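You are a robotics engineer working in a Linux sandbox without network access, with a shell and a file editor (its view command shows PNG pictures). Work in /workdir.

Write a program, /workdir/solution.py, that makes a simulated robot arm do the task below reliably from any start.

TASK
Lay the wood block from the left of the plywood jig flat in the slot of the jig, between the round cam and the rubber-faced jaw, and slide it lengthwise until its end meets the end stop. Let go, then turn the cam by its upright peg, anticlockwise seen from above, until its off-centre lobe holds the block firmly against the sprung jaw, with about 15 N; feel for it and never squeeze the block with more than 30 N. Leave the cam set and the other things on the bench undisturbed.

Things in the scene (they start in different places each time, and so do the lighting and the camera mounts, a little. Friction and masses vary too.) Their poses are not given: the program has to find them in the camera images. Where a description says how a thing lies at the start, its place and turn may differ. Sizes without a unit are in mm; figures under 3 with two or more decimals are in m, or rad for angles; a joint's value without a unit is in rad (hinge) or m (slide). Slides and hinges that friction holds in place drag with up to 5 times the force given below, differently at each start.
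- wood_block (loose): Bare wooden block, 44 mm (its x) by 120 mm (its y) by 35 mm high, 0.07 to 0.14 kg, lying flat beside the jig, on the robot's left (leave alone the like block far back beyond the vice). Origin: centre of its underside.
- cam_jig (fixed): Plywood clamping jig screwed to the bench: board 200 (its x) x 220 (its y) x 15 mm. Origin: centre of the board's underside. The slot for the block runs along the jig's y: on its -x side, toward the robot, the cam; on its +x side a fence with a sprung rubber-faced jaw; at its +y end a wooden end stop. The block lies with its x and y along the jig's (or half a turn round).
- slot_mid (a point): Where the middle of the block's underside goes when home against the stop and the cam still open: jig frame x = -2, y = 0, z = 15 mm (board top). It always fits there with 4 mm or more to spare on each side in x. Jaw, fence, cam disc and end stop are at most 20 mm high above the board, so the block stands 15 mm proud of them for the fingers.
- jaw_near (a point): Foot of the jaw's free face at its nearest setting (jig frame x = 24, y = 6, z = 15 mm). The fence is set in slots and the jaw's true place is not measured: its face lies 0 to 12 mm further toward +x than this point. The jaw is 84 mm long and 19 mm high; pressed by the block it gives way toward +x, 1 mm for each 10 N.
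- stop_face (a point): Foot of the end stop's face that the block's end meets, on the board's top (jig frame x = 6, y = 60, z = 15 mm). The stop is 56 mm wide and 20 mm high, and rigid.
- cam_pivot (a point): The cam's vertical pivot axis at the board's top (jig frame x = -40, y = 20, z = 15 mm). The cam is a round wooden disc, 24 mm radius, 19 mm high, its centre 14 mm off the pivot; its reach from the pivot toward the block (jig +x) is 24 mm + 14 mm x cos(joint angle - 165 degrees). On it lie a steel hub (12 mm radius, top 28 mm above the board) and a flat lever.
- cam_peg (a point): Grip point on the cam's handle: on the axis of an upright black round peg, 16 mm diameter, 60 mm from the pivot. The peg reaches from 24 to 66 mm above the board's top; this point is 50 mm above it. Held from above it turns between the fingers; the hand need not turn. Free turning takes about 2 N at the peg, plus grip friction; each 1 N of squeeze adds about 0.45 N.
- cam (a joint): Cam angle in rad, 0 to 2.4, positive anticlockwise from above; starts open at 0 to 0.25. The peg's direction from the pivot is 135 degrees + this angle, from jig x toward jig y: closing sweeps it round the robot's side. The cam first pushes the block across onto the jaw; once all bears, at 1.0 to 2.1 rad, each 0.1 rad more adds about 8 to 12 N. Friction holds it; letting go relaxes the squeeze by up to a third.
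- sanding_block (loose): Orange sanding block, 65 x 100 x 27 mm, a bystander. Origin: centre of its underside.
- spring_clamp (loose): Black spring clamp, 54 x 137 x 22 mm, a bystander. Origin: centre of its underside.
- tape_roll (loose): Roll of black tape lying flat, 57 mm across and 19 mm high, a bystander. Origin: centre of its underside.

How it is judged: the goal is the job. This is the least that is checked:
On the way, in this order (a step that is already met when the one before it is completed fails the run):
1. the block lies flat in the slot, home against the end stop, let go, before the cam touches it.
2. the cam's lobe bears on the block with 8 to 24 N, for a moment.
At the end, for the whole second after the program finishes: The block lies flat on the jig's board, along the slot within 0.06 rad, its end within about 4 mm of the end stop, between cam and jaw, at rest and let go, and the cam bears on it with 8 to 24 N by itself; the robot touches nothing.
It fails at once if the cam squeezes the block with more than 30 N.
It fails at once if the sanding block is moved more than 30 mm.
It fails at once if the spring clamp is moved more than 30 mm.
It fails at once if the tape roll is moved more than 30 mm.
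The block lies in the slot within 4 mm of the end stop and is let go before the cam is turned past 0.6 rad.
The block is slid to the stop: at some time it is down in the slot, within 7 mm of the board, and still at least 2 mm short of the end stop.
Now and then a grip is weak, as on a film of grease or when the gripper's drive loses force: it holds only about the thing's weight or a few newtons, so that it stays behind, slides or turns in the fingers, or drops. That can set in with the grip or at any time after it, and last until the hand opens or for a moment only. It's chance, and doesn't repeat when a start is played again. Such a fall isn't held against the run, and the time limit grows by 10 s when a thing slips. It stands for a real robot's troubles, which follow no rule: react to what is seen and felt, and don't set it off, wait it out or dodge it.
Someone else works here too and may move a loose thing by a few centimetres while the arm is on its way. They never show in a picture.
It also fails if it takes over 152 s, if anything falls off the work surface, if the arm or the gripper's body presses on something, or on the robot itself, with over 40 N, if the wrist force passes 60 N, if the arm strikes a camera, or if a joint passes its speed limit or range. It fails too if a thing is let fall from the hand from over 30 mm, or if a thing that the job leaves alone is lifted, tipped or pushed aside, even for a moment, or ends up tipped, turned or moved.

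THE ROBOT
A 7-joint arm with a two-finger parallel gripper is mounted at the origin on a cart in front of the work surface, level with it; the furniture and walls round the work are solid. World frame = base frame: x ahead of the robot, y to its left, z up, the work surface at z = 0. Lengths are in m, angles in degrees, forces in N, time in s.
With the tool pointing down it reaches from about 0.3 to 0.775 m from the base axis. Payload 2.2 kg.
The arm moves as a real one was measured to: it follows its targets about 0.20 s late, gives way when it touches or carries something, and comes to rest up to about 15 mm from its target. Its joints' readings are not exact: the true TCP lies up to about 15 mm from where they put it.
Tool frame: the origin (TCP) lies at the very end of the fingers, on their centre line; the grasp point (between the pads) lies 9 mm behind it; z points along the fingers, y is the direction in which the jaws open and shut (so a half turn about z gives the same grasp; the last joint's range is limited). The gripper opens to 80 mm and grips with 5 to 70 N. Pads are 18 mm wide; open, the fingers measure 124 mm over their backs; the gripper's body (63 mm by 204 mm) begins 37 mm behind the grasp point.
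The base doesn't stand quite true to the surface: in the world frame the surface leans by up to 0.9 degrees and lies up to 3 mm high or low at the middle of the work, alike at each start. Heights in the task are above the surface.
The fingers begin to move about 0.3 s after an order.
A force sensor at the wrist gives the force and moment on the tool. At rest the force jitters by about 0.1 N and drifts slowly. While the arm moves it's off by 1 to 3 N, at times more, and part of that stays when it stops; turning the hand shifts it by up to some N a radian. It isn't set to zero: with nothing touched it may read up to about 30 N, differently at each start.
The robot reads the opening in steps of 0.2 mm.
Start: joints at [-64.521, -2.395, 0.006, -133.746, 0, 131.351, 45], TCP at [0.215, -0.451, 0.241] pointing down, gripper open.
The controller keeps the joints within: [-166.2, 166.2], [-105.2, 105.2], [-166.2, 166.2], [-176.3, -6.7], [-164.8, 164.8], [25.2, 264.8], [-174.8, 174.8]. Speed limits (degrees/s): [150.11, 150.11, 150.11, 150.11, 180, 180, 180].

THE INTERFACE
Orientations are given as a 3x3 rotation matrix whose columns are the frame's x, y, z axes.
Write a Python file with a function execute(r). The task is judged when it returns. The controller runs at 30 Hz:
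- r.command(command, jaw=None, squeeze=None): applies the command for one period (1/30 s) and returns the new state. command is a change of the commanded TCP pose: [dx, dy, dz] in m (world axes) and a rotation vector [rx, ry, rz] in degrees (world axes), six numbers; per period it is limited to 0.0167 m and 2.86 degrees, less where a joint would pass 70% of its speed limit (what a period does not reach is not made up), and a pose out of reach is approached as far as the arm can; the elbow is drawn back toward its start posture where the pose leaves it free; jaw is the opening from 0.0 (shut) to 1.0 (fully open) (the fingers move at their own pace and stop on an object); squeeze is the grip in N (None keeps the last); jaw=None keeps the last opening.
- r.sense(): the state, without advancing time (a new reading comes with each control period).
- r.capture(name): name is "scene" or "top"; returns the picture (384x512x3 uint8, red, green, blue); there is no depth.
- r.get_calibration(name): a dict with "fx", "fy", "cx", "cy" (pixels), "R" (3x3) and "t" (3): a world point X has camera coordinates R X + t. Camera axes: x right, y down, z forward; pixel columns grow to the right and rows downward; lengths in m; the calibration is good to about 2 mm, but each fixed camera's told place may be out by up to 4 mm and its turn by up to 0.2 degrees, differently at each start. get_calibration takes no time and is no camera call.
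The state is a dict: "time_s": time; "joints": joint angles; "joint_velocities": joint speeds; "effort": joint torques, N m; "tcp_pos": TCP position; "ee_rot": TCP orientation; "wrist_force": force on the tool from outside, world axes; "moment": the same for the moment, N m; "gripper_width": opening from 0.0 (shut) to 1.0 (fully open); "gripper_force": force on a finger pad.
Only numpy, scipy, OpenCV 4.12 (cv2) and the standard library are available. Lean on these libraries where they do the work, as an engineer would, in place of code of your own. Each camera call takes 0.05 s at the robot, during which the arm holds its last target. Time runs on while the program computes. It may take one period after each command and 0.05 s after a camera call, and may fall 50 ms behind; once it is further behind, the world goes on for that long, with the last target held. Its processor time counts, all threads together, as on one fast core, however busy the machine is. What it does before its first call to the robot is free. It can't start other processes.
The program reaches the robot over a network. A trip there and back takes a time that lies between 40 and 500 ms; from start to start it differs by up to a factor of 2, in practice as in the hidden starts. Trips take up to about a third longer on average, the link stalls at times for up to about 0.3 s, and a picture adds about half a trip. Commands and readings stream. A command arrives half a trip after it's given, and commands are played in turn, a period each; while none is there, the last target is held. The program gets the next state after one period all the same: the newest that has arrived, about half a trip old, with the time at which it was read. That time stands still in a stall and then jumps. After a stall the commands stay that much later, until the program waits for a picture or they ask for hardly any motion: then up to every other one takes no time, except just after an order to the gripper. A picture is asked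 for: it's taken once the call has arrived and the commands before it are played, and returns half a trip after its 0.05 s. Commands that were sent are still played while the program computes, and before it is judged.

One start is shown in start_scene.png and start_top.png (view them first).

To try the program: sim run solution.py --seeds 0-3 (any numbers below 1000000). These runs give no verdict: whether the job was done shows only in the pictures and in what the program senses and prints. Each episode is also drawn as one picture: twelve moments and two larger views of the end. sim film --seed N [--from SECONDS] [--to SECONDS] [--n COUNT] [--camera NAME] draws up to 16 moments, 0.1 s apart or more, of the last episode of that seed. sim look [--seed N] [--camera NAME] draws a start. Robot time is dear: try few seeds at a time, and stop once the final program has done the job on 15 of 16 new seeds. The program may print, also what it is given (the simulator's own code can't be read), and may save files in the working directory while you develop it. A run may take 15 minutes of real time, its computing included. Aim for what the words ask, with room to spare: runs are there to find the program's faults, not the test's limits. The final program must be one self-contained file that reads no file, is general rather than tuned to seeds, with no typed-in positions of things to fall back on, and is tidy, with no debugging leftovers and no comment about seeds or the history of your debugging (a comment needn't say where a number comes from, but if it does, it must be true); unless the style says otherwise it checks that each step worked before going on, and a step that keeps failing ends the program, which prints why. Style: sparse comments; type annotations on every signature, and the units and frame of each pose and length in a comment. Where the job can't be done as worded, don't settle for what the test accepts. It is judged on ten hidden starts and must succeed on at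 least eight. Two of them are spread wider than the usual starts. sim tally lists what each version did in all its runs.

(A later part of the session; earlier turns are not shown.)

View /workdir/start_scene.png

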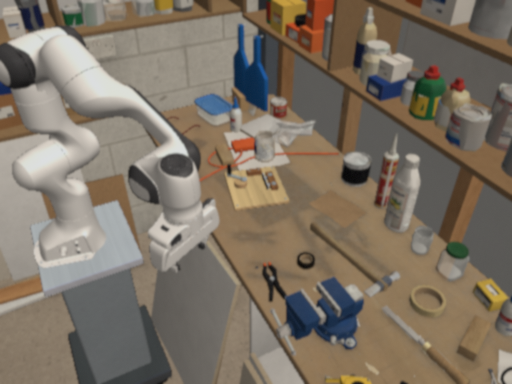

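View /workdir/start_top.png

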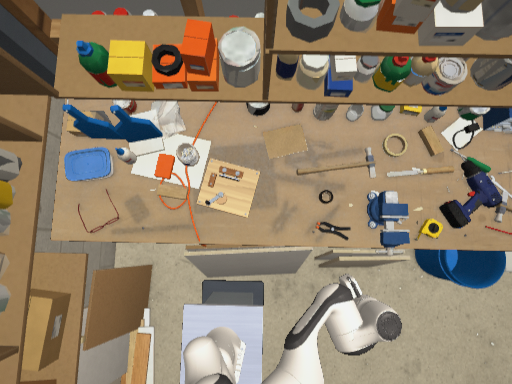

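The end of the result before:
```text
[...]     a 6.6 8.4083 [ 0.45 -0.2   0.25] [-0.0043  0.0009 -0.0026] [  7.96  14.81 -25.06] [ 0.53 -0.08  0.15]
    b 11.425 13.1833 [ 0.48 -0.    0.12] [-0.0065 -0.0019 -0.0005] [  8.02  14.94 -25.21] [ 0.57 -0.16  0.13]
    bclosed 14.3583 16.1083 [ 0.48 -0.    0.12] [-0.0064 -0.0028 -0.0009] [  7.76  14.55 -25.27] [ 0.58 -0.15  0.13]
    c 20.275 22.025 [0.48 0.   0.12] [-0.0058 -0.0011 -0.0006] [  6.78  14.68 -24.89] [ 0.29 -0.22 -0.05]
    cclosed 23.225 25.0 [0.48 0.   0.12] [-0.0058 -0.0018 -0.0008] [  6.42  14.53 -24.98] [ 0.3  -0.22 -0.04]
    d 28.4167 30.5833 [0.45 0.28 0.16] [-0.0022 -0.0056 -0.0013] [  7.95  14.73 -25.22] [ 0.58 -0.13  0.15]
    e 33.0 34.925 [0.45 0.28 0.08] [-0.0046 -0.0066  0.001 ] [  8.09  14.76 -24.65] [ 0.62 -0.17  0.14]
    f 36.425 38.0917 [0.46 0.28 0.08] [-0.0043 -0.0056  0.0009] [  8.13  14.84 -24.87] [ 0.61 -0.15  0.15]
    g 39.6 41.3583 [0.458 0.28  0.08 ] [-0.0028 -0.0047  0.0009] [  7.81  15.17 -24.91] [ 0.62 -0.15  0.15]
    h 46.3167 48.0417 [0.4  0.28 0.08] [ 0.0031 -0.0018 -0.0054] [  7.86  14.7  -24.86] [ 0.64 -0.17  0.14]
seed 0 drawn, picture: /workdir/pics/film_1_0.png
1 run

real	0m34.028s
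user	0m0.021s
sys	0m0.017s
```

```bash
cd /workdir; python3 -c "import matplotlib; print(matplotlib.__version__)"; cat > v.py <<'E'
import pickle,cv2,numpy as np
cal,log,pics=pickle.load(open('data/ex0.pkl','rb'))
def proj(c,X):
    q=c['R']@X+c['t'];return np.array([c['fx']*q[0]/q[2]+c['cx'],c['fy']*q[1]/q[2]+c['cy']])
rows=[]
for n in ('top','scene'):
  row=[]
  for tag,im,s in pics:
    if tag not in('b','bclosed','c','cclosed','d','e'):continue
    u=proj(cal[n],s['tcp_pos']);x0,y0=int(u[0])-50,int(u[1])-60
    a=cv2.resize(im[n][y0:y0+100,x0:x0+100,::-1],None,fx=6,fy=6,interpolation=cv2.INTER_CUBIC)
    cv2.circle(a,tuple(((u-[x0,y0]+.5)*6).astype(int)),3,(0,0,255),-1);row.append(a)
  rows+=[cv2.hconcat(row[:3]),cv2.hconcat(row[3:])]
cv2.imwrite('z.png',cv2.vconcat(rows))
a,b=[p[1]['top'].astype(float) for p in pics[:2]];print((a-b).std())
a,b=[p[1]['scene'].astype(float) for p in pics[:2]];print((a-b).std())
for P,R,s in log[100:200:3]+log[-150::4]: print(round(s['time_s'],3),P.round(4),s['tcp_pos'].round(4),s['wrist_force'].round(2),s['moment'].round(3))
E
python3 v.py
```

View /workdir/z.png

View /workdir/pics/film_1_0.png

```text
0.9938658276360972
0.7670254290692831
6.45 [ 0.45 -0.2   0.25] [ 0.4453 -0.1995  0.2473] [  7.93  14.85 -24.97] [ 0.545 -0.075  0.152]
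6.567 [ 0.45 -0.2   0.25] [ 0.4452 -0.1999  0.2473] [  7.76  14.39 -25.15] [ 0.532 -0.069  0.149]
8.475 [ 0.45   -0.1999  0.25  ] [ 0.4457 -0.1991  0.2475] [  8.08  14.88 -24.93] [ 0.526 -0.077  0.152]
8.583 [ 0.4502 -0.199   0.2493] [ 0.4457 -0.1991  0.2474] [  8.07  15.12 -25.09] [ 0.528 -0.071  0.142]
8.692 [ 0.4506 -0.1962  0.2475] [ 0.4457 -0.1991  0.2474] [  7.97  14.97 -25.  ] [ 0.526 -0.069  0.153]
8.783 [ 0.4514 -0.1908  0.244 ] [ 0.4457 -0.1991  0.2475] [  8.11  15.02 -25.16] [ 0.526 -0.066  0.15 ]
8.875 [ 0.4526 -0.1827  0.2387] [ 0.4457 -0.1991  0.2474] [  8.04  14.72 -25.27] [ 0.53  -0.071  0.15 ]
8.917 [ 0.4543 -0.1717  0.2316] [ 0.4457 -0.1991  0.2474] [  7.94  14.85 -25.1 ] [ 0.529 -0.064  0.15 ]
9.067 [ 0.4563 -0.158   0.2227] [ 0.4457 -0.1991  0.2475] [  8.03  14.81 -25.2 ] [ 0.522 -0.07   0.153]
9.192 [ 0.4587 -0.1422  0.2124] [ 0.4457 -0.1989  0.2474] [  7.95  14.45 -24.91] [ 0.512 -0.064  0.148]
9.292 [ 0.4613 -0.1247  0.2011] [ 0.4461 -0.198   0.247 ] [  8.21  14.42 -25.02] [ 0.492 -0.063  0.147]
9.375 [ 0.4641 -0.1062  0.1891] [ 0.4468 -0.196   0.2462] [  8.03  14.47 -24.7 ] [ 0.477 -0.066  0.15 ]
9.45 [ 0.4669 -0.0875  0.1769] [ 0.4479 -0.1928  0.2449] [  7.75  14.31 -24.35] [ 0.469 -0.063  0.148]
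9.55 [ 0.4696 -0.0693  0.1651] [ 0.4497 -0.1864  0.2418] [  8.21  14.22 -25.  ] [ 0.457 -0.102  0.138]
9.658 [ 0.4722 -0.0523  0.154 ] [ 0.4515 -0.1768  0.2363] [  8.58  13.32 -24.11] [ 0.455 -0.108  0.132]
9.75 [ 0.4744 -0.0372  0.1442] [ 0.4532 -0.1667  0.2297] [  7.79  13.52 -24.65] [ 0.444 -0.112  0.128]
9.825 [ 0.4763 -0.0244  0.1358] [ 0.4547 -0.1572  0.2234] [  8.64  14.85 -25.12] [ 0.491 -0.127  0.137]
9.967 [ 0.4779 -0.0143  0.1293] [ 0.4577 -0.1376  0.2108] [  6.13  14.7  -25.78] [ 0.44  -0.117  0.138]
10.092 [ 0.4789 -0.0071  0.1246] [ 0.4608 -0.1162  0.1974] [  8.62  14.52 -24.6 ] [ 0.482 -0.141  0.136]
10.175 [ 0.4796 -0.0026  0.1217] [ 0.4629 -0.1005  0.1877] [  7.57  15.52 -24.92] [ 0.488 -0.139  0.124]
10.283 [ 0.4799 -0.0005  0.1203] [ 0.4654 -0.08    0.1748] [  7.3   14.21 -25.2 ] [ 0.523 -0.152  0.133]
10.383 [ 0.48 -0.    0.12] [ 0.4675 -0.0624  0.1635] [  7.77  14.97 -25.71] [ 0.55  -0.146  0.126]
10.483 [ 0.48 -0.    0.12] [ 0.4695 -0.0469  0.1534] [  8.59  14.78 -24.79] [ 0.561 -0.146  0.132]
10.575 [ 0.48 -0.    0.12] [ 0.4713 -0.0343  0.1449] [  7.93  14.5  -24.34] [ 0.56 -0.16  0.13]
10.683 [ 0.48 -0.    0.12] [ 0.4726 -0.0215  0.1361] [  8.78  14.7  -23.83] [ 0.559 -0.175  0.136]
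10.792 [ 0.48 -0.    0.12] [ 0.4731 -0.0112  0.129 ] [  6.68  13.84 -24.86] [ 0.568 -0.164  0.126]
10.892 [ 0.48 -0.    0.12] [ 0.4733 -0.0043  0.1244] [  8.36  14.74 -25.04] [ 0.584 -0.16   0.128]
10.992 [ 0.48 -0.    0.12] [ 0.4733 -0.0007  0.1217] [  7.95  15.09 -25.62] [ 0.577 -0.172  0.125]
11.067 [ 0.48 -0.    0.12] [4.734e-01 2.000e-04 1.207e-01] [  8.17  14.96 -25.44] [ 0.556 -0.158  0.13 ]
11.167 [ 0.48 -0.    0.12] [ 0.4734 -0.      0.1204] [  7.32  14.71 -25.27] [ 0.534 -0.145  0.126]
11.283 [ 0.48 -0.    0.12] [ 0.4735 -0.0008  0.1203] [  7.58  14.42 -25.34] [ 0.532 -0.151  0.128]
11.392 [ 0.48 -0.    0.12] [ 0.4735 -0.0013  0.1201] [  7.59  14.53 -25.11] [ 0.537 -0.137  0.13 ]
13.258 [ 0.48 -0.    0.12] [ 0.4735 -0.0019  0.1195] [  8.2   14.79 -25.18] [ 0.566 -0.163  0.136]
13.358 [ 0.48 -0.    0.12] [ 0.4735 -0.0019  0.1195] [  7.95  14.99 -25.19] [ 0.564 -0.16   0.135]
41.4 [0.458 0.28  0.08 ] [0.4552 0.2753 0.0809] [  8.    14.92 -24.68] [ 0.622 -0.154  0.146]
41.533 [0.458 0.28  0.08 ] [0.4552 0.2753 0.0809] [  8.    15.   -24.81] [ 0.621 -0.158  0.144]
41.667 [0.4578 0.28   0.08  ] [0.4552 0.2753 0.0809] [  8.16  15.14 -24.9 ] [ 0.621 -0.147  0.143]
41.783 [0.4574 0.28   0.08  ] [0.4552 0.2753 0.0809] [  8.02  15.17 -24.79] [ 0.626 -0.151  0.149]
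41.925 [0.4567 0.28   0.08  ] [0.4552 0.2753 0.0809] [  7.99  15.12 -24.71] [ 0.626 -0.152  0.142]
42.058 [0.4557 0.28   0.08  ] [0.4552 0.2753 0.0809] [  8.02  14.98 -24.68] [ 0.624 -0.146  0.143]
42.158 [0.4543 0.28   0.08  ] [0.4552 0.2753 0.0809] [  8.08  15.12 -25.03] [ 0.628 -0.155  0.146]
42.325 [0.4525 0.28   0.08  ] [0.4552 0.2753 0.0809] [  8.15  14.97 -24.71] [ 0.621 -0.154  0.141]
42.458 [0.4504 0.28   0.08  ] [0.4551 0.2755 0.0809] [  8.05  14.89 -25.18] [ 0.628 -0.155  0.143]
42.6 [0.4479 0.28   0.08  ] [0.4549 0.2758 0.0809] [  7.95  14.68 -24.84] [ 0.613 -0.154  0.146]
42.733 [0.4451 0.28   0.08  ] [0.4547 0.2761 0.0809] [  8.1   14.9  -24.92] [ 0.619 -0.157  0.149]
42.858 [0.442 0.28  0.08 ] [0.4544 0.2765 0.0809] [  8.18  15.24 -24.75] [ 0.618 -0.158  0.15 ]
42.992 [0.4387 0.28   0.08  ] [0.4541 0.277  0.0809] [  8.24  15.16 -24.83] [ 0.611 -0.162  0.142]
43.133 [0.4353 0.28   0.08  ] [0.4531 0.2775 0.0805] [  8.04  14.72 -24.75] [ 0.611 -0.16   0.149]
43.267 [0.4317 0.28   0.08  ] [0.4513 0.2777 0.0795] [  8.18  14.73 -24.8 ] [ 0.621 -0.168  0.146]
43.4 [0.4281 0.28   0.08  ] [0.449  0.2778 0.0783] [  8.31  14.64 -25.12] [ 0.627 -0.168  0.135]
43.492 [0.4245 0.28   0.08  ] [0.4473 0.2779 0.0774] [  8.13  14.96 -24.99] [ 0.621 -0.165  0.142]
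43.6 [0.421 0.28  0.08 ] [0.4453 0.2781 0.0762] [  8.02  14.67 -25.18] [ 0.624 -0.173  0.134]
43.783 [0.4176 0.28   0.08  ] [0.4417 0.2785 0.0743] [  7.85  14.84 -24.39] [ 0.632 -0.179  0.139]
43.875 [0.4144 0.28   0.08  ] [0.4395 0.2787 0.0737] [  8.46  14.3  -25.  ] [ 0.62  -0.188  0.133]
44.033 [0.4115 0.28   0.08  ] [0.4355 0.2789 0.0734] [  8.12  14.09 -24.56] [ 0.613 -0.189  0.13 ]
44.167 [0.4088 0.28   0.08  ] [0.432  0.2789 0.0736] [  8.34  15.13 -24.99] [ 0.632 -0.179  0.139]
44.325 [0.4065 0.28   0.08  ] [0.4277 0.279  0.0738] [  7.48  14.84 -25.18] [ 0.638 -0.153  0.135]
44.458 [0.4046 0.28   0.08  ] [0.4247 0.2789 0.0739] [  7.79  15.33 -25.6 ] [ 0.632 -0.183  0.138]
44.583 [0.403 0.28  0.08 ] [0.4219 0.2789 0.0739] [  8.06  14.65 -24.92] [ 0.628 -0.172  0.136]
44.733 [0.4018 0.28   0.08  ] [0.4183 0.2789 0.0739] [  7.81  14.61 -25.6 ] [ 0.633 -0.167  0.136]
44.842 [0.4009 0.28   0.08  ] [0.4158 0.2789 0.0739] [  7.84  15.07 -25.43] [ 0.634 -0.18   0.136]
44.975 [0.4004 0.28   0.08  ] [0.413  0.2789 0.074 ] [  8.59  14.61 -25.29] [ 0.633 -0.186  0.141]
45.117 [0.4001 0.28   0.08  ] [0.4104 0.2788 0.0741] [  8.03  14.39 -25.07] [ 0.621 -0.175  0.134]
45.258 [0.4  0.28 0.08] [0.4082 0.2787 0.0742] [  8.04  14.62 -25.09] [ 0.63  -0.171  0.136]
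45.35 [0.4  0.28 0.08] [0.407  0.2786 0.0742] [  7.95  14.52 -25.05] [ 0.637 -0.164  0.138]
45.508 [0.4  0.28 0.08] [0.4054 0.2786 0.0743] [  7.77  14.4  -25.14] [ 0.628 -0.174  0.139]
45.558 [0.4  0.28 0.08] [0.4049 0.2785 0.0743] [  7.76  14.23 -25.09] [ 0.629 -0.168  0.135]
45.783 [0.4  0.28 0.08] [0.4037 0.2784 0.0745] [  7.76  14.74 -24.91] [ 0.637 -0.162  0.137]
45.917 [0.4  0.28 0.08] [0.4033 0.2783 0.0745] [  7.88  15.08 -25.04] [ 0.643 -0.172  0.138]
46.0 [0.4  0.28 0.08] [0.4031 0.2783 0.0745] [  7.94  14.89 -25.1 ] [ 0.64  -0.166  0.143]
46.133 [0.4  0.28 0.08] [0.4031 0.2783 0.0746] [  7.9   14.9  -24.84] [ 0.642 -0.173  0.141]
46.283 [0.4  0.28 0.08] [0.4031 0.2782 0.0746] [  7.99  14.83 -24.78] [ 0.637 -0.166  0.14 ]
Traceback (most recent call last):
  File "<string>", line 1, in <module>
    import matplotlib; print(matplotlib.__version__)
    ^^^^^^^^^^^^^^^^^
ModuleNotFoundError: No module named 'matplotlib'
```

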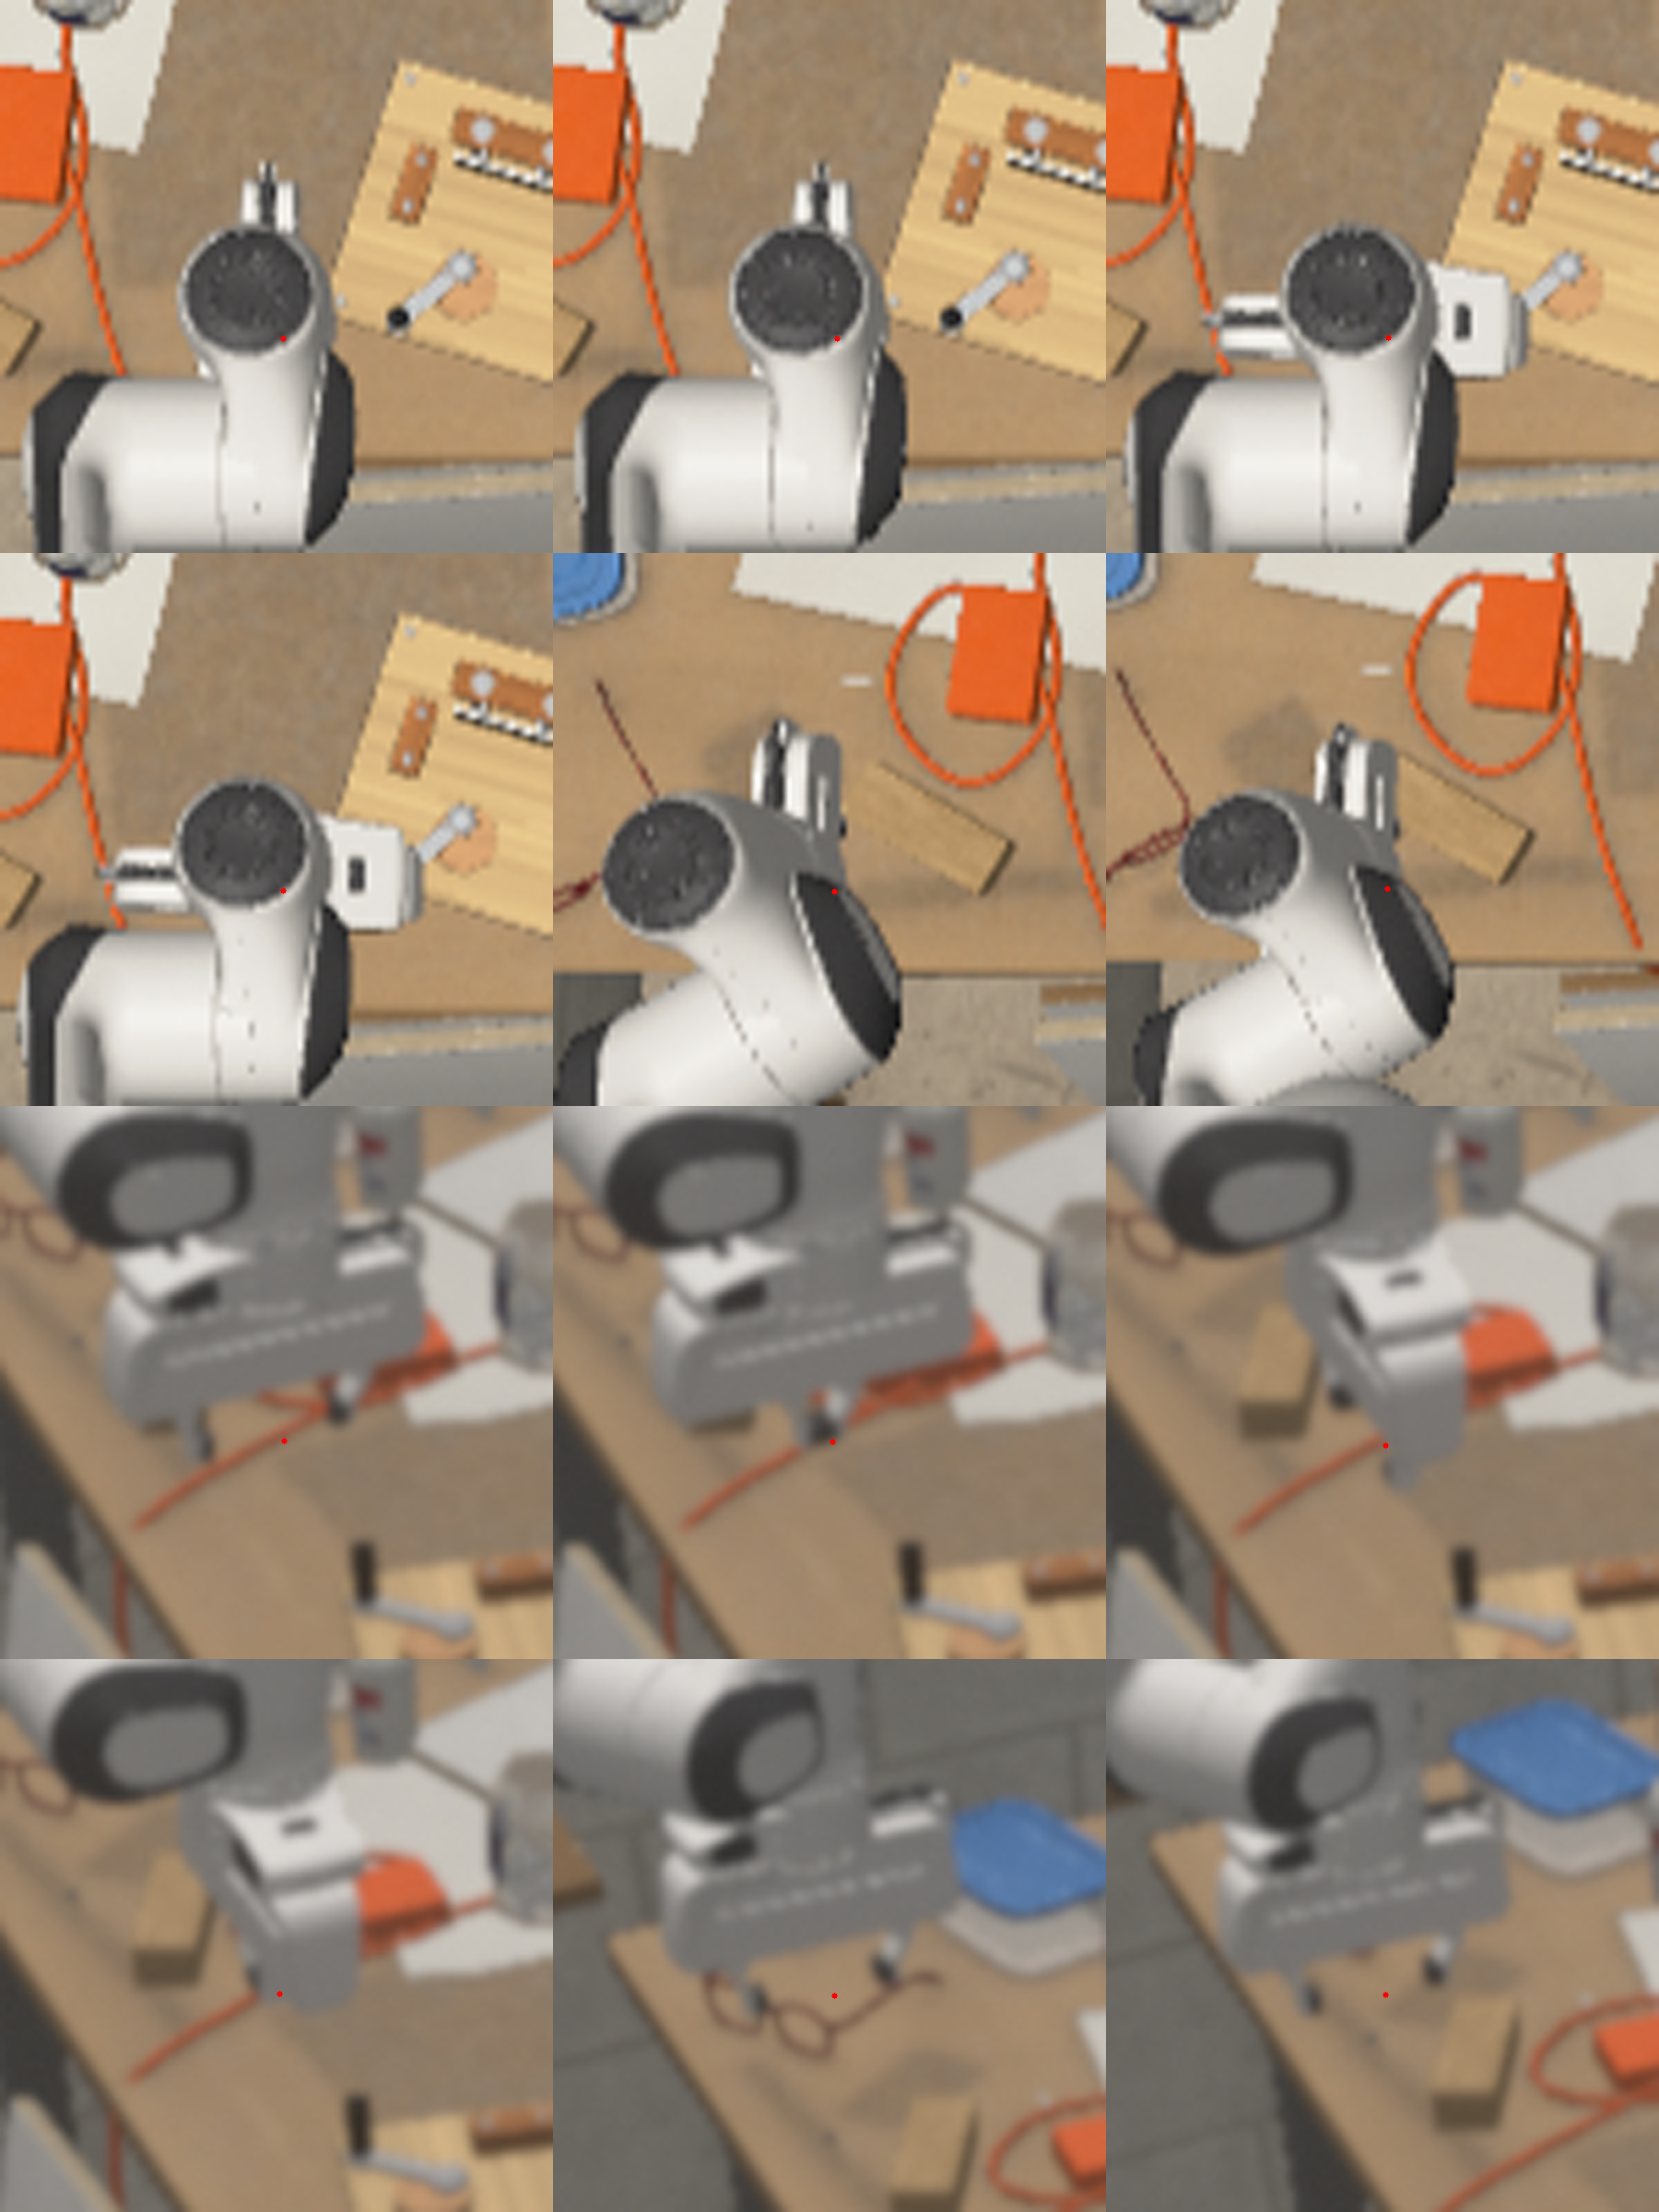

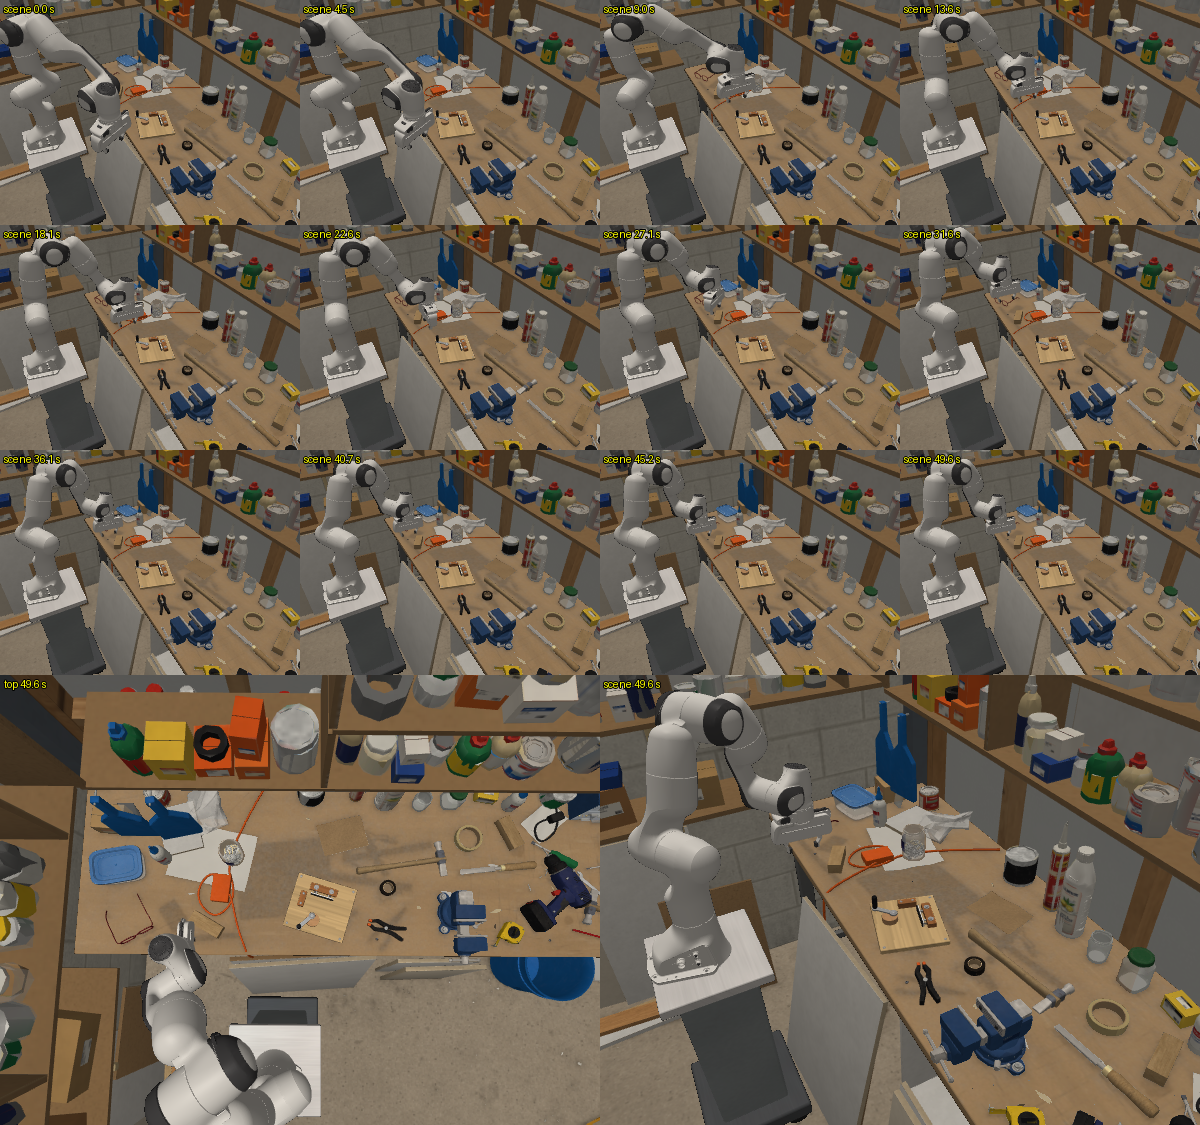

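```bash
cd /workdir; cat > kin.py <<'E'
import numpy as np
from scipy.spatial.transform import Rotation as Ro
DH=[(0,.333,0),(0,0,-90),(0,.316,90),(.0825,0,90),(-.0825,.384,-90),(0,0,90),(.088,0,90)]
def fk(q,L=.2194):
    T=np.eye(4);fr=[]
    for (a,d,al),t in zip(DH,q):
        al=np.radians(al);ca,sa,c,s=np.cos(al),np.sin(al),np.cos(t),np.sin(t)
        T=T@np.array([[c,-s,0,a],[s*ca,c*ca,-sa,-sa*d],[s*sa,c*sa,ca,ca*d],[0,0,0,1]]);fr.append(T)
    p=T[:3,3]+T[:3,2]*L;R=T[:3,:3]@Ro.from_euler('z',-45,degrees=True).as_matrix()
    J=np.array([np.r_[np.cross(f[:3,2],p-f[:3,3]),f[:3,2]] for f in fr]).T
    return p,R,J
E
cat > v.py <<'E'
import pickle,numpy as np
from kin import *
np.set_printoptions(suppress=True,linewidth=200,precision=2)
cal,log,pics=pickle.load(open('data/ex0.pkl','rb'))
s=log[300][2];p,R,J=fk(np.radians(s['joints']));print((p-s['tcp_pos'])*1e3,R-s['ee_rot'])
for i in list(range(0,len(log),10)):
    P,Rc,_=log[max(i-14,0)];s=log[i][2];q=np.radians(s['joints']);p,R,J=fk(q)
    e=np.r_[P-s['tcp_pos'],Ro.from_matrix(Rc@s['ee_rot'].T).as_rotvec()]
    print(i,round(s['time_s'],2),s['joints'].round(1),'v',s['joint_velocities'].round(1),'dq',np.degrees(np.linalg.pinv(J)@e),np.degrees(e[3:]))
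E
python3 v.py
```

```text
[-0.  -0.  -0.2] [[ 0.  0.  0.]
 [ 0. -0. -0.]
 [-0.  0.  0.]]
0 3.15 [ -64.5   -2.4    0.  -133.8   -0.   131.3   45. ] v [-0.  0. -0. -0. -0.  0. -0.] dq [ 0. -0.  0. -0.  0. -0.  0.] [ 0.  0. -0.]
10 3.46 [ -64.5   -2.4    0.  -133.8    0.   131.3   45. ] v [-0. -0.  0. -0. -0. -0. -0.] dq [ 0. -0.  0. -0. -0. -0.  0.] [-0. -0. -0.]
20 3.82 [ -64.5   -2.4    0.  -133.8   -0.   131.3   45. ] v [ 0.  -0.1 -0.  -0.  -0.  -0.  -0. ] dq [ 0.12 -0.15  0.14 -0.17  0.01  0.02  0.43] [-0.    0.   -0.18]
30 4.12 [ -64.5   -2.4    0.2 -133.8    0.   131.3   45.1] v [ 0.  -0.   2.6 -0.8 -0.  -0.   3.1] dq [ 1.3  -1.67  1.49 -1.84  0.11  0.22  4.86] [-0.05 -0.03 -2.14]
40 4.46 [ -63.7   -2.5    1.7 -134.4    0.   131.3   48.8] v [ 6.4 -2.4  7.3 -4.1 -0.  -0.  21.8] dq [ 3.2  -4.64  3.66 -4.66  0.62  0.57 11.55] [-0.47 -0.3  -5.11]
50 4.73 [ -61.1   -4.1    4.4 -136.2   -0.   131.3   57.1] v [12.1 -7.8 12.4 -7.7  0.1 -0.1 37.9] dq [ 4.99 -5.88  6.05 -5.64  1.88  0.51 17.89] [-0.53 -0.66 -8.15]
60 5.12 [ -55.5   -6.7   10.  -138.6    1.   131.3   74. ] v [16.3 -4.3 15.6 -3.   3.3 -0.  47.8] dq [ 4.42 -2.68  5.99 -1.84  2.32 -0.2  16.69] [-0.18 -0.73 -7.9 ]
70 5.48 [ -49.5   -7.2   15.  -138.8    1.7  131.3   91.1] v [15.6 -0.1 10.9  0.5  0.4 -0.1 42.7] dq [ 2.77  0.4   4.09  1.67  1.39 -0.82 11.83] [ 0.19 -0.72 -5.88]
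80 5.81 [ -44.9   -7.    17.3 -137.8    1.7  131.3  102.5] v [12.   2.4  3.   4.6 -0.   0.  26.1] dq [ 1.19  2.06  2.    2.82  0.52 -1.11  6.36] [ 0.83 -0.18 -3.44]
90 6.13 [ -42.1   -5.8   17.5 -136.4    1.7  131.3  107.9] v [4.7 3.3 0.  2.9 0.  0.  8.3] dq [ 0.14  1.22  0.35  1.79  0.15 -1.11  1.79] [ 0.64  0.23 -1.35]
100 6.45 [ -40.5   -5.3   16.4 -136.     1.7  131.3  108.8] v [ 5.   0.4 -5.7  0.3  0.  -0.   0.2] dq [-0.    0.73  0.1   1.37 -0.01 -1.11  0.94] [ 0.38  0.3  -0.8 ]
110 8.62 [ -36.    -5.2   11.8 -136.     1.7  131.3  109. ] v [-0.  0.  0. -0.  0.  0.  0.] dq [-0.01  0.71  0.17  1.34 -0.49 -1.09  1.12] [-0.01  0.5  -0.61]
120 8.88 [ -36.    -5.2   11.8 -136.     1.7  131.3  109. ] v [ 0. -0.  0. -0.  0.  0. -0.] dq [-0.    0.71  0.17  1.34 -0.49 -1.08  1.13] [-0.01  0.5  -0.61]
130 9.29 [ -35.3   -5.1   11.3 -136.     1.7  131.3  109.2] v [ 4.2  0.9 -2.3  0.  -0.   0.   2.1] dq [ 0.55  0.81  0.84  0.28 -0.49  0.15  2.29] [-0.08  0.48 -0.58]
140 9.58 [ -33.4   -4.4   11.1 -136.1    1.7  131.4  110.9] v [ 9.8  3.5  0.  -2.8 -0.   2.1 10. ] dq [ 1.98  0.98  2.47 -3.03 -0.41  4.44  5.18] [-0.53 -0.17 -0.54]
150 9.93 [ -29.3   -2.8   11.8 -138.6    1.7  135.   115.8] v [12.   6.3  5.3 -8.8 -0.  15.3 17.8] dq [ 3.18  2.41  3.7  -3.85 -0.98  7.17  7.93] [-0.85 -0.6  -0.47]
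160 10.28 [ -24.     0.8   14.1 -141.4    0.7  141.4  124.1] v [16.9 13.6  5.7 -5.3 -6.2 18.6 27. ] dq [ 3.05  4.21  2.85 -1.4  -2.46  6.32  8.24] [-0.74 -0.65 -0.46]
170 10.61 [ -18.9    5.3   14.9 -142.1   -1.6  146.4  131.8] v [14.1 12.9 -0.   0.  -6.7 12.2 19.7] dq [ 2.16  3.38  0.94  0.24 -2.66  3.8   5.77] [-0.54 -0.77 -0.47]
180 10.96 [ -15.4    8.3   14.7 -142.1   -2.9  149.1  136.2] v [ 6.9  3.5 -3.4 -0.  -0.6  3.4  4.4] dq [ 0.58  0.98 -0.35  0.62 -1.65  1.21  2.09] [-0.62 -0.88 -0.45]
190 11.28 [ -13.8    8.5   13.2 -142.1   -2.9  149.5  136.4] v [ 4.1  0.  -4.7  0.   0.   0.2 -0. ] dq [ 0.42  0.64 -0.27  0.62 -1.2   0.86  1.5 ] [-0.48 -0.85 -0.33]
200 13.38 [ -10.2    8.5    9.7 -142.1   -2.9  149.6  136.4] v [-0. -0. -0.  0.  0. -0. -0.] dq [ 0.21  0.53 -0.    0.61 -0.16  0.76  0.75] [ 0.02 -0.85 -0.42]
210 13.72 [ -10.2    8.5    9.7 -142.1   -2.9  149.6  136.4] v [-0.  0. -0. -0. -0. -0.  0.] dq [ 0.21  0.53 -0.    0.61 -0.16  0.76  0.75] [ 0.02 -0.85 -0.42]
220 14.0 [ -10.1    8.5    9.5 -142.1   -2.9  149.6  136.4] v [ 2.1 -0.1 -2.2 -0.  -0.   0.1  0. ] dq [ 0.21  0.53  0.02  0.61 -0.11  0.76  0.72] [ 0.05 -0.85 -0.42]
230 16.12 [  -7.1    8.5    6.6 -142.    -2.9  149.6  136.4] v [-0.1 -0.   0.   0.  -0.  -0.   0. ] dq [0.03 0.46 0.22 0.59 0.74 0.73 0.11] [ 0.47 -0.86 -0.52]
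240 16.4 [  -7.1    8.5    6.6 -142.    -2.9  149.6  136.4] v [ 0.  0.  0. -0.  0. -0.  0.] dq [0.03 0.46 0.22 0.59 0.74 0.73 0.11] [ 0.47 -0.86 -0.52]
250 16.78 [  -7.1    8.5    6.6 -142.    -2.9  149.6  136.4] v [ 0.2 -0.  -0.1 -0.   0.   0.   0. ] dq [0.03 0.46 0.22 0.59 0.74 0.73 0.11] [ 0.47 -0.86 -0.52]
260 17.12 [  -6.6    8.5    6.1 -142.    -2.9  149.7  136.4] v [ 2.  -0.  -1.8 -0.   0.3  0.  -0. ] dq [0.   0.45 0.25 0.59 0.87 0.73 0.01] [ 0.54 -0.86 -0.51]
270 17.47 [  -6.     8.5    5.5 -142.    -2.7  149.7  136.4] v [ 1.8  0.  -1.6  0.   0.5 -0.  -0. ] dq [-0.03  0.44  0.26  0.58  0.91  0.72 -0.12] [ 0.55 -0.86 -0.43]
280 17.8 [  -5.4    8.5    5.  -142.    -2.6  149.7  136.4] v [ 1.6  0.  -1.5  0.   0.4 -0.   0. ] dq [-0.05  0.43  0.28  0.58  0.93  0.73 -0.27] [ 0.56 -0.86 -0.32]
290 18.12 [  -5.     8.5    4.6 -142.    -2.5  149.7  136.4] v [ 1.2  0.  -0.8 -0.  -0.   0.  -0. ] dq [-0.58  0.43  0.77  0.55  0.76  0.76 -5.37] [ 0.62 -0.84  4.89]
300 18.46 [  -4.8    8.5    4.5 -142.    -2.5  149.7  131. ] v [  0.   -0.   -0.   -0.    0.    0.  -36.3] dq [ -1.87   0.43   1.92   0.51   0.23   0.83 -17.84] [ 0.72 -0.76 17.67]
310 18.78 [  -4.9    8.5    4.7 -142.    -2.5  149.7  113.2] v [ -2.3  -0.    3.1  -0.    0.   -0.  -70.8] dq [ -2.78   0.43   2.74   0.49  -0.21   0.86 -26.74] [ 0.76 -0.69 26.85]
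320 19.14 [  -6.8    8.5    6.6 -142.    -2.5  149.7   84.9] v [ -6.   -0.    5.6  -0.    0.1   0.  -80.5] dq [ -2.37   0.49   2.26   0.55  -0.57   0.74 -22.93] [ 0.45 -0.73 23.28]
330 19.48 [  -8.3    8.5    8.  -142.    -2.5  149.7   61.6] v [ -2.7  -0.    2.6   0.   -0.    0.1 -54.8] dq [ -1.27   0.52   1.21   0.58  -0.55   0.66 -12.62] [ 0.16 -0.74 13.02]
340 19.72 [  -8.6    8.5    8.3 -142.    -2.5  149.7   51.8] v [  0.    0.   -0.   -0.    0.    0.1 -26. ] dq [-0.47  0.51  0.44  0.58 -0.3   0.64 -4.77] [ 0.07 -0.73  4.98]
350 20.13 [  -8.6    8.5    8.3 -142.    -2.5  149.7   47.9] v [-0.   0.   0.   0.  -0.   0.  -1.3] dq [-0.09  0.5   0.07  0.58 -0.14  0.63 -0.99] [ 0.05 -0.72  1.07]
360 22.15 [  -7.     8.5    6.7 -142.    -2.5  149.8   47.5] v [ 0.  0.  0. -0. -0.  0. -0.] dq [-0.11  0.46  0.19  0.57  0.33  0.61 -0.97] [ 0.27 -0.72  0.75]
370 22.57 [  -7.     8.5    6.7 -142.    -2.5  149.8   47.5] v [ 0.  -0.1 -0.  -0.   0.  -0.   0. ] dq [-0.11  0.47  0.19  0.57  0.33  0.61 -0.97] [ 0.27 -0.72  0.75]
380 22.93 [  -6.8    8.5    6.4 -142.    -2.5  149.8   47.5] v [ 1.8  0.  -1.8 -0.   0.   0.1 -0.1] dq [-0.11  0.46  0.21  0.57  0.41  0.61 -0.99] [ 0.31 -0.72  0.72]
390 25.03 [  -5.     8.5    4.7 -142.    -2.5  149.8   47.4] v [ 0.  0. -0.  0.  0. -0.  0.] dq [-0.2   0.43  0.32  0.57  0.92  0.6  -1.23] [ 0.57 -0.72  0.55]
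400 25.33 [  -5.     8.5    4.7 -142.    -2.5  149.8   47.4] v [ 0.  0.  0. -0.  0.  0.  0.] dq [-0.2   0.43  0.32  0.57  0.92  0.6  -1.23] [ 0.57 -0.72  0.55]
410 25.64 [  -5.     8.5    4.7 -142.    -2.5  149.8   47.4] v [ 0.1 -0.  -0.   0.   0.   0.  -0. ] dq [-0.07  0.39  0.34  0.55  0.93  0.57 -0.68] [ 0.57 -0.72  0.14]
420 26.02 [  -4.4    8.5    4.4 -142.    -2.3  149.8   47.5] v [ 3.6  0.  -1.1  0.   2.4 -0.   4.6] dq [ 1.69 -0.23  0.55  0.21  0.96  0.26  6.94] [ 0.45 -0.75 -5.53]
430 26.36 [  -1.8    8.5    4.3 -142.    -2.   149.8   56.3] v [13.4  0.  -0.   0.1  0.  -0.  47. ] dq [ 4.23 -1.46  0.9  -0.21  1.02 -0.6  17.79] [  0.31  -0.76 -13.56]
440 26.68 [   4.     8.1    4.3 -141.9   -2.   149.8   77. ] v [20.7 -2.2  1.1  0.9 -0.1 -0.  78.5] dq [ 5.99 -1.78  1.22  0.64  0.96 -2.32 25.91] [  0.39  -0.23 -19.56]
450 26.92 [   9.     7.7    4.9 -141.3   -2.   149.3   96.9] v [21.7 -1.   3.4  4.9 -0.  -5.3 90.3] dq [ 8.09 -0.98  1.58  2.64  0.45 -4.04 36.26] [  0.36   0.28 -27.05]
460 27.34 [  17.8    7.7    6.  -138.1   -2.   146.3  133.5] v [17.1  0.   0.9  7.7  0.  -7.  70.1] dq [ 4.54  1.33  0.75  4.05  0.06 -3.34 22.33] [  0.16   0.6  -17.18]
470 27.7 [  21.4    8.     6.  -136.    -2.   144.6  150.2] v [12.   3.1  0.   8.5 -0.  -5.2 51.4] dq [ 3.54  2.19  0.66  4.32 -0.07 -2.83 16.64] [  0.06   0.7  -12.47]
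480 28.02 [  24.9    9.1    6.  -133.5   -2.   143.3  163.1] v [ 6.7  3.1 -0.   5.7  0.  -2.8 25.5] dq [ 0.95  1.41  0.    2.45  0.16 -1.71  5.09] [-0.11  0.69 -4.31]
490 28.33 [  25.9    9.7    5.7 -132.6   -2.   142.8  166.9] v [ 1.5  0.8 -2.   0.8 -0.  -0.3  2.3] dq [ 0.19  0.81  0.01  1.52  0.3  -1.28  1.2 ] [-0.09  0.61 -1.27]
500 30.75 [  27.4    9.8    4.1 -132.5   -2.   142.8  167.1] v [ 0. -0. -0. -0.  0.  0. -0.] dq [ 0.14  0.71  0.18  1.42  0.72 -1.25  0.71] [ 0.14  0.71 -0.99]
510 31.04 [  27.4    9.8    4.1 -132.5   -2.   142.8  167.1] v [-0.  0. -0. -0.  0. -0.  0.] dq [ 0.14  0.71  0.18  1.42  0.72 -1.25  0.71] [ 0.14  0.71 -0.99]
520 31.39 [  27.6    9.8    4.  -132.5   -1.9  142.8  167.1] v [ 1.   0.5 -0.9  0.   0.2 -0.   0. ] dq [ 0.16  1.6   0.15  1.26  0.59 -0.17  0.79] [ 0.16  0.69 -0.97]
530 31.73 [  27.9   10.9    3.6 -132.5   -1.9  142.9  167.1] v [ 1.1  6.4 -1.2  0.   0.   3.5  0. ] dq [0.21 3.83 0.04 0.81 0.25 3.43 1.03] [ 0.63 -0.11 -0.96]
540 32.04 [  28.3   14.1    3.2 -132.5   -1.9  145.8  167.1] v [ 1.2 13.2 -1.4 -0.   0.  12.7  0. ] dq [ 0.33  4.59 -0.1   0.8  -0.07  4.5   1.25] [ 0.62 -0.45 -0.95]
550 32.36 [  28.6   17.6    2.9 -132.5   -1.9  149.1  167.1] v [ 0.3  5.1 -0.5  0.2  0.   4.6 -0.1] dq [ 0.42  3.02 -0.16  1.1  -0.08  2.9   1.25] [ 0.61 -0.78 -0.91]
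560 32.74 [  28.9   19.4    2.6 -132.4   -1.9  150.9  167.1] v [ 0.8  4.2 -0.8  0.6 -0.   3.1  0. ] dq [ 0.39  1.31 -0.09  1.12  0.08  1.06  1.13] [ 0.52 -0.7  -0.91]
570 33.0 [  29.    19.9    2.4 -132.2   -1.9  151.2  167.1] v [ 0.6  0.1 -0.6  0.4 -0.  -0.  -0. ] dq [ 0.35  0.81 -0.04  0.94  0.17  0.77  1.06] [ 0.56 -0.71 -0.92]
580 35.26 [  29.5   19.9    2.  -132.2   -1.9  151.2  167.1] v [-0.   0.   0.   0.1 -0.   0.  -0. ] dq [0.23 0.8  0.07 0.87 0.39 0.77 0.89] [ 0.65 -0.59 -0.94]
590 35.58 [  29.5   19.9    2.  -132.2   -1.9  151.2  167.1] v [ 0.1 -0.  -0.1  0.   0.1 -0.   0. ] dq [0.1  1.12 0.03 1.42 0.41 0.54 0.7 ] [ 0.65 -0.59 -0.94]
600 35.87 [  29.5   20.1    1.8 -131.7   -1.9  151.2  167.1] v [-0.   2.1 -1.3  3.9  0.1 -0.  -0. ] dq [-0.12  1.62  0.05  2.17  0.47  0.04  0.24] [ 0.55 -0.36 -0.75]
610 36.24 [  29.5   20.8    1.5 -130.7   -1.8  151.2  167.1] v [-0.   0.7  0.   0.6  0.1 -0.  -0. ] dq [-0.02  0.87  0.23  1.16  0.5   0.03  0.2 ] [ 0.45 -0.1  -0.46]
620 38.31 [  29.5   20.9    1.5 -130.7   -1.7  151.2  167.1] v [ 0.  0.  0. -0.  0. -0. -0.] dq [0.01 0.82 0.22 1.11 0.43 0.03 0.18] [ 0.42 -0.12 -0.35]
630 38.62 [  29.5   20.9    1.5 -130.7   -1.7  151.2  167.1] v [ 0.  0. -0.  0.  0. -0.  0.] dq [0.01 0.82 0.22 1.11 0.43 0.03 0.18] [ 0.42 -0.12 -0.35]
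640 38.92 [  29.5   20.9    1.5 -130.7   -1.7  151.2  167.1] v [ 0.2  0.  -0.1 -0.   0.1 -0.1 -0.1] dq [0.08 0.64 0.24 0.8  0.42 0.16 0.28] [ 0.42 -0.12 -0.34]
650 39.23 [  29.6   20.9    1.4 -130.7   -1.7  151.2  167.1] v [ 0.5 -0.  -0.1 -0.   0.1  0.   0. ] dq [0.05 0.61 0.22 0.76 0.42 0.18 0.26] [ 0.42 -0.13 -0.39]
660 39.6 [  29.7   20.9    1.4 -130.7   -1.6  151.2  167.1] v [ 0.1  0.  -0.1 -0.1  0.  -0.   0. ] dq [0.02 0.61 0.21 0.76 0.43 0.18 0.22] [ 0.42 -0.13 -0.39]
670 41.7 [  29.8   20.9    1.3 -130.7   -1.6  151.2  167.1] v [-0.  0.  0.  0.  0.  0.  0.] dq [0.01 0.61 0.23 0.76 0.43 0.18 0.18] [ 0.43 -0.12 -0.35]
680 42.02 [  29.9   20.9    1.3 -130.7   -1.6  151.2  167.1] v [-0.   0.  -0.  -0.   0.   0.1  0. ] dq [0.01 0.61 0.23 0.75 0.43 0.18 0.18] [ 0.43 -0.12 -0.34]
690 42.36 [  29.9   20.9    1.2 -130.7   -1.5  151.2  167.1] v [ 0.2 -0.  -0.1  0.   0.1  0.  -0. ] dq [0.04 0.5  0.24 0.56 0.42 0.26 0.23] [ 0.43 -0.12 -0.34]
700 42.7 [  30.    20.9    1.2 -130.7   -1.5  151.2  167.1] v [ 0.4  0.  -0.   0.   0.1 -0.  -0. ] dq [0.13 0.2  0.24 0.03 0.41 0.49 0.39] [ 0.42 -0.13 -0.4 ]
710 43.02 [  30.1   20.9    1.2 -130.7   -1.5  151.2  167.1] v [ 0.7  0.   0.  -0.2  0.2 -0.1  0. ] dq [ 0.28 -0.34  0.24 -0.89  0.38  0.88  0.68] [ 0.41 -0.14 -0.51]
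720 43.37 [  30.4   20.9    1.2 -131.    -1.4  151.2  167.1] v [ 1.1  0.1  0.  -1.7  0.2  0.1 -0. ] dq [ 0.43 -1.06  0.2  -1.78  0.36  1.42  1.07] [ 0.57 -0.48 -0.75]
730 43.7 [  30.8   20.9    1.2 -131.7   -1.3  151.5  167.1] v [ 1.3 -0.1  0.  -2.6  0.1  2.   1. ] dq [ 0.58 -1.9   0.16 -2.58  0.36  1.76  1.46] [ 0.74 -0.82 -1.03]
740 43.98 [  31.3   20.5    1.2 -132.7   -1.3  152.1  167.5] v [ 1.6 -2.4  0.  -4.2 -0.   1.8  1.7] dq [ 0.67 -2.41  0.18 -3.11  0.37  1.85  1.61] [ 0.78 -0.88 -1.07]
750 44.36 [  31.9   19.5    1.2 -134.4   -1.3  152.7  168.1] v [ 1.4 -2.4 -0.  -3.9  0.   1.5  1.4] dq [ 0.59 -2.21  0.18 -2.82  0.39  1.76  1.52] [ 0.79 -0.87 -1.08]
760 44.7 [  32.3   18.8    1.2 -135.7   -1.3  153.3  168.6] v [ 1.6 -2.2 -0.1 -3.9  0.1  1.6  1.4] dq [ 0.57 -2.1   0.18 -2.63  0.39  1.68  1.48] [ 0.8  -0.86 -1.07]
770 45.02 [  32.8   18.1    1.2 -136.8   -1.3  153.7  169. ] v [ 1.4 -1.9 -0.2 -3.1  0.1  1.3  1.1] dq [ 0.48 -1.9   0.16 -2.27  0.42  1.54  1.35] [ 0.81 -0.86 -1.08]
780 45.35 [  33.2   17.6    1.1 -137.7   -1.2  154.1  169.3] v [ 0.9 -1.2 -0.2 -2.1  0.2  0.7  0.7] dq [ 0.36 -1.61  0.14 -1.81  0.44  1.35  1.18] [ 0.82 -0.85 -1.07]
790 45.66 [  33.4   17.3    1.1 -138.2   -1.2  154.3  169.5] v [ 0.5 -0.7 -0.1 -1.1  0.   0.4  0.3] dq [ 0.27 -1.39  0.12 -1.45  0.46  1.21  1.05] [ 0.82 -0.83 -1.07]
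800 45.99 [  33.5   17.1    1.  -138.4   -1.2  154.4  169.5] v [ 0.1 -0.2 -0.  -0.2  0.   0.1 -0. ] dq [ 0.23 -1.25  0.11 -1.25  0.47  1.13  0.98] [ 0.82 -0.82 -1.06]
810 46.32 [  33.5   17.1    1.  -138.4   -1.2  154.4  169.5] v [ 0.  0. -0.  0.  0. -0. -0.] dq [ 0.23 -1.24  0.12 -1.23  0.48  1.13  0.97] [ 0.82 -0.82 -1.05]
```

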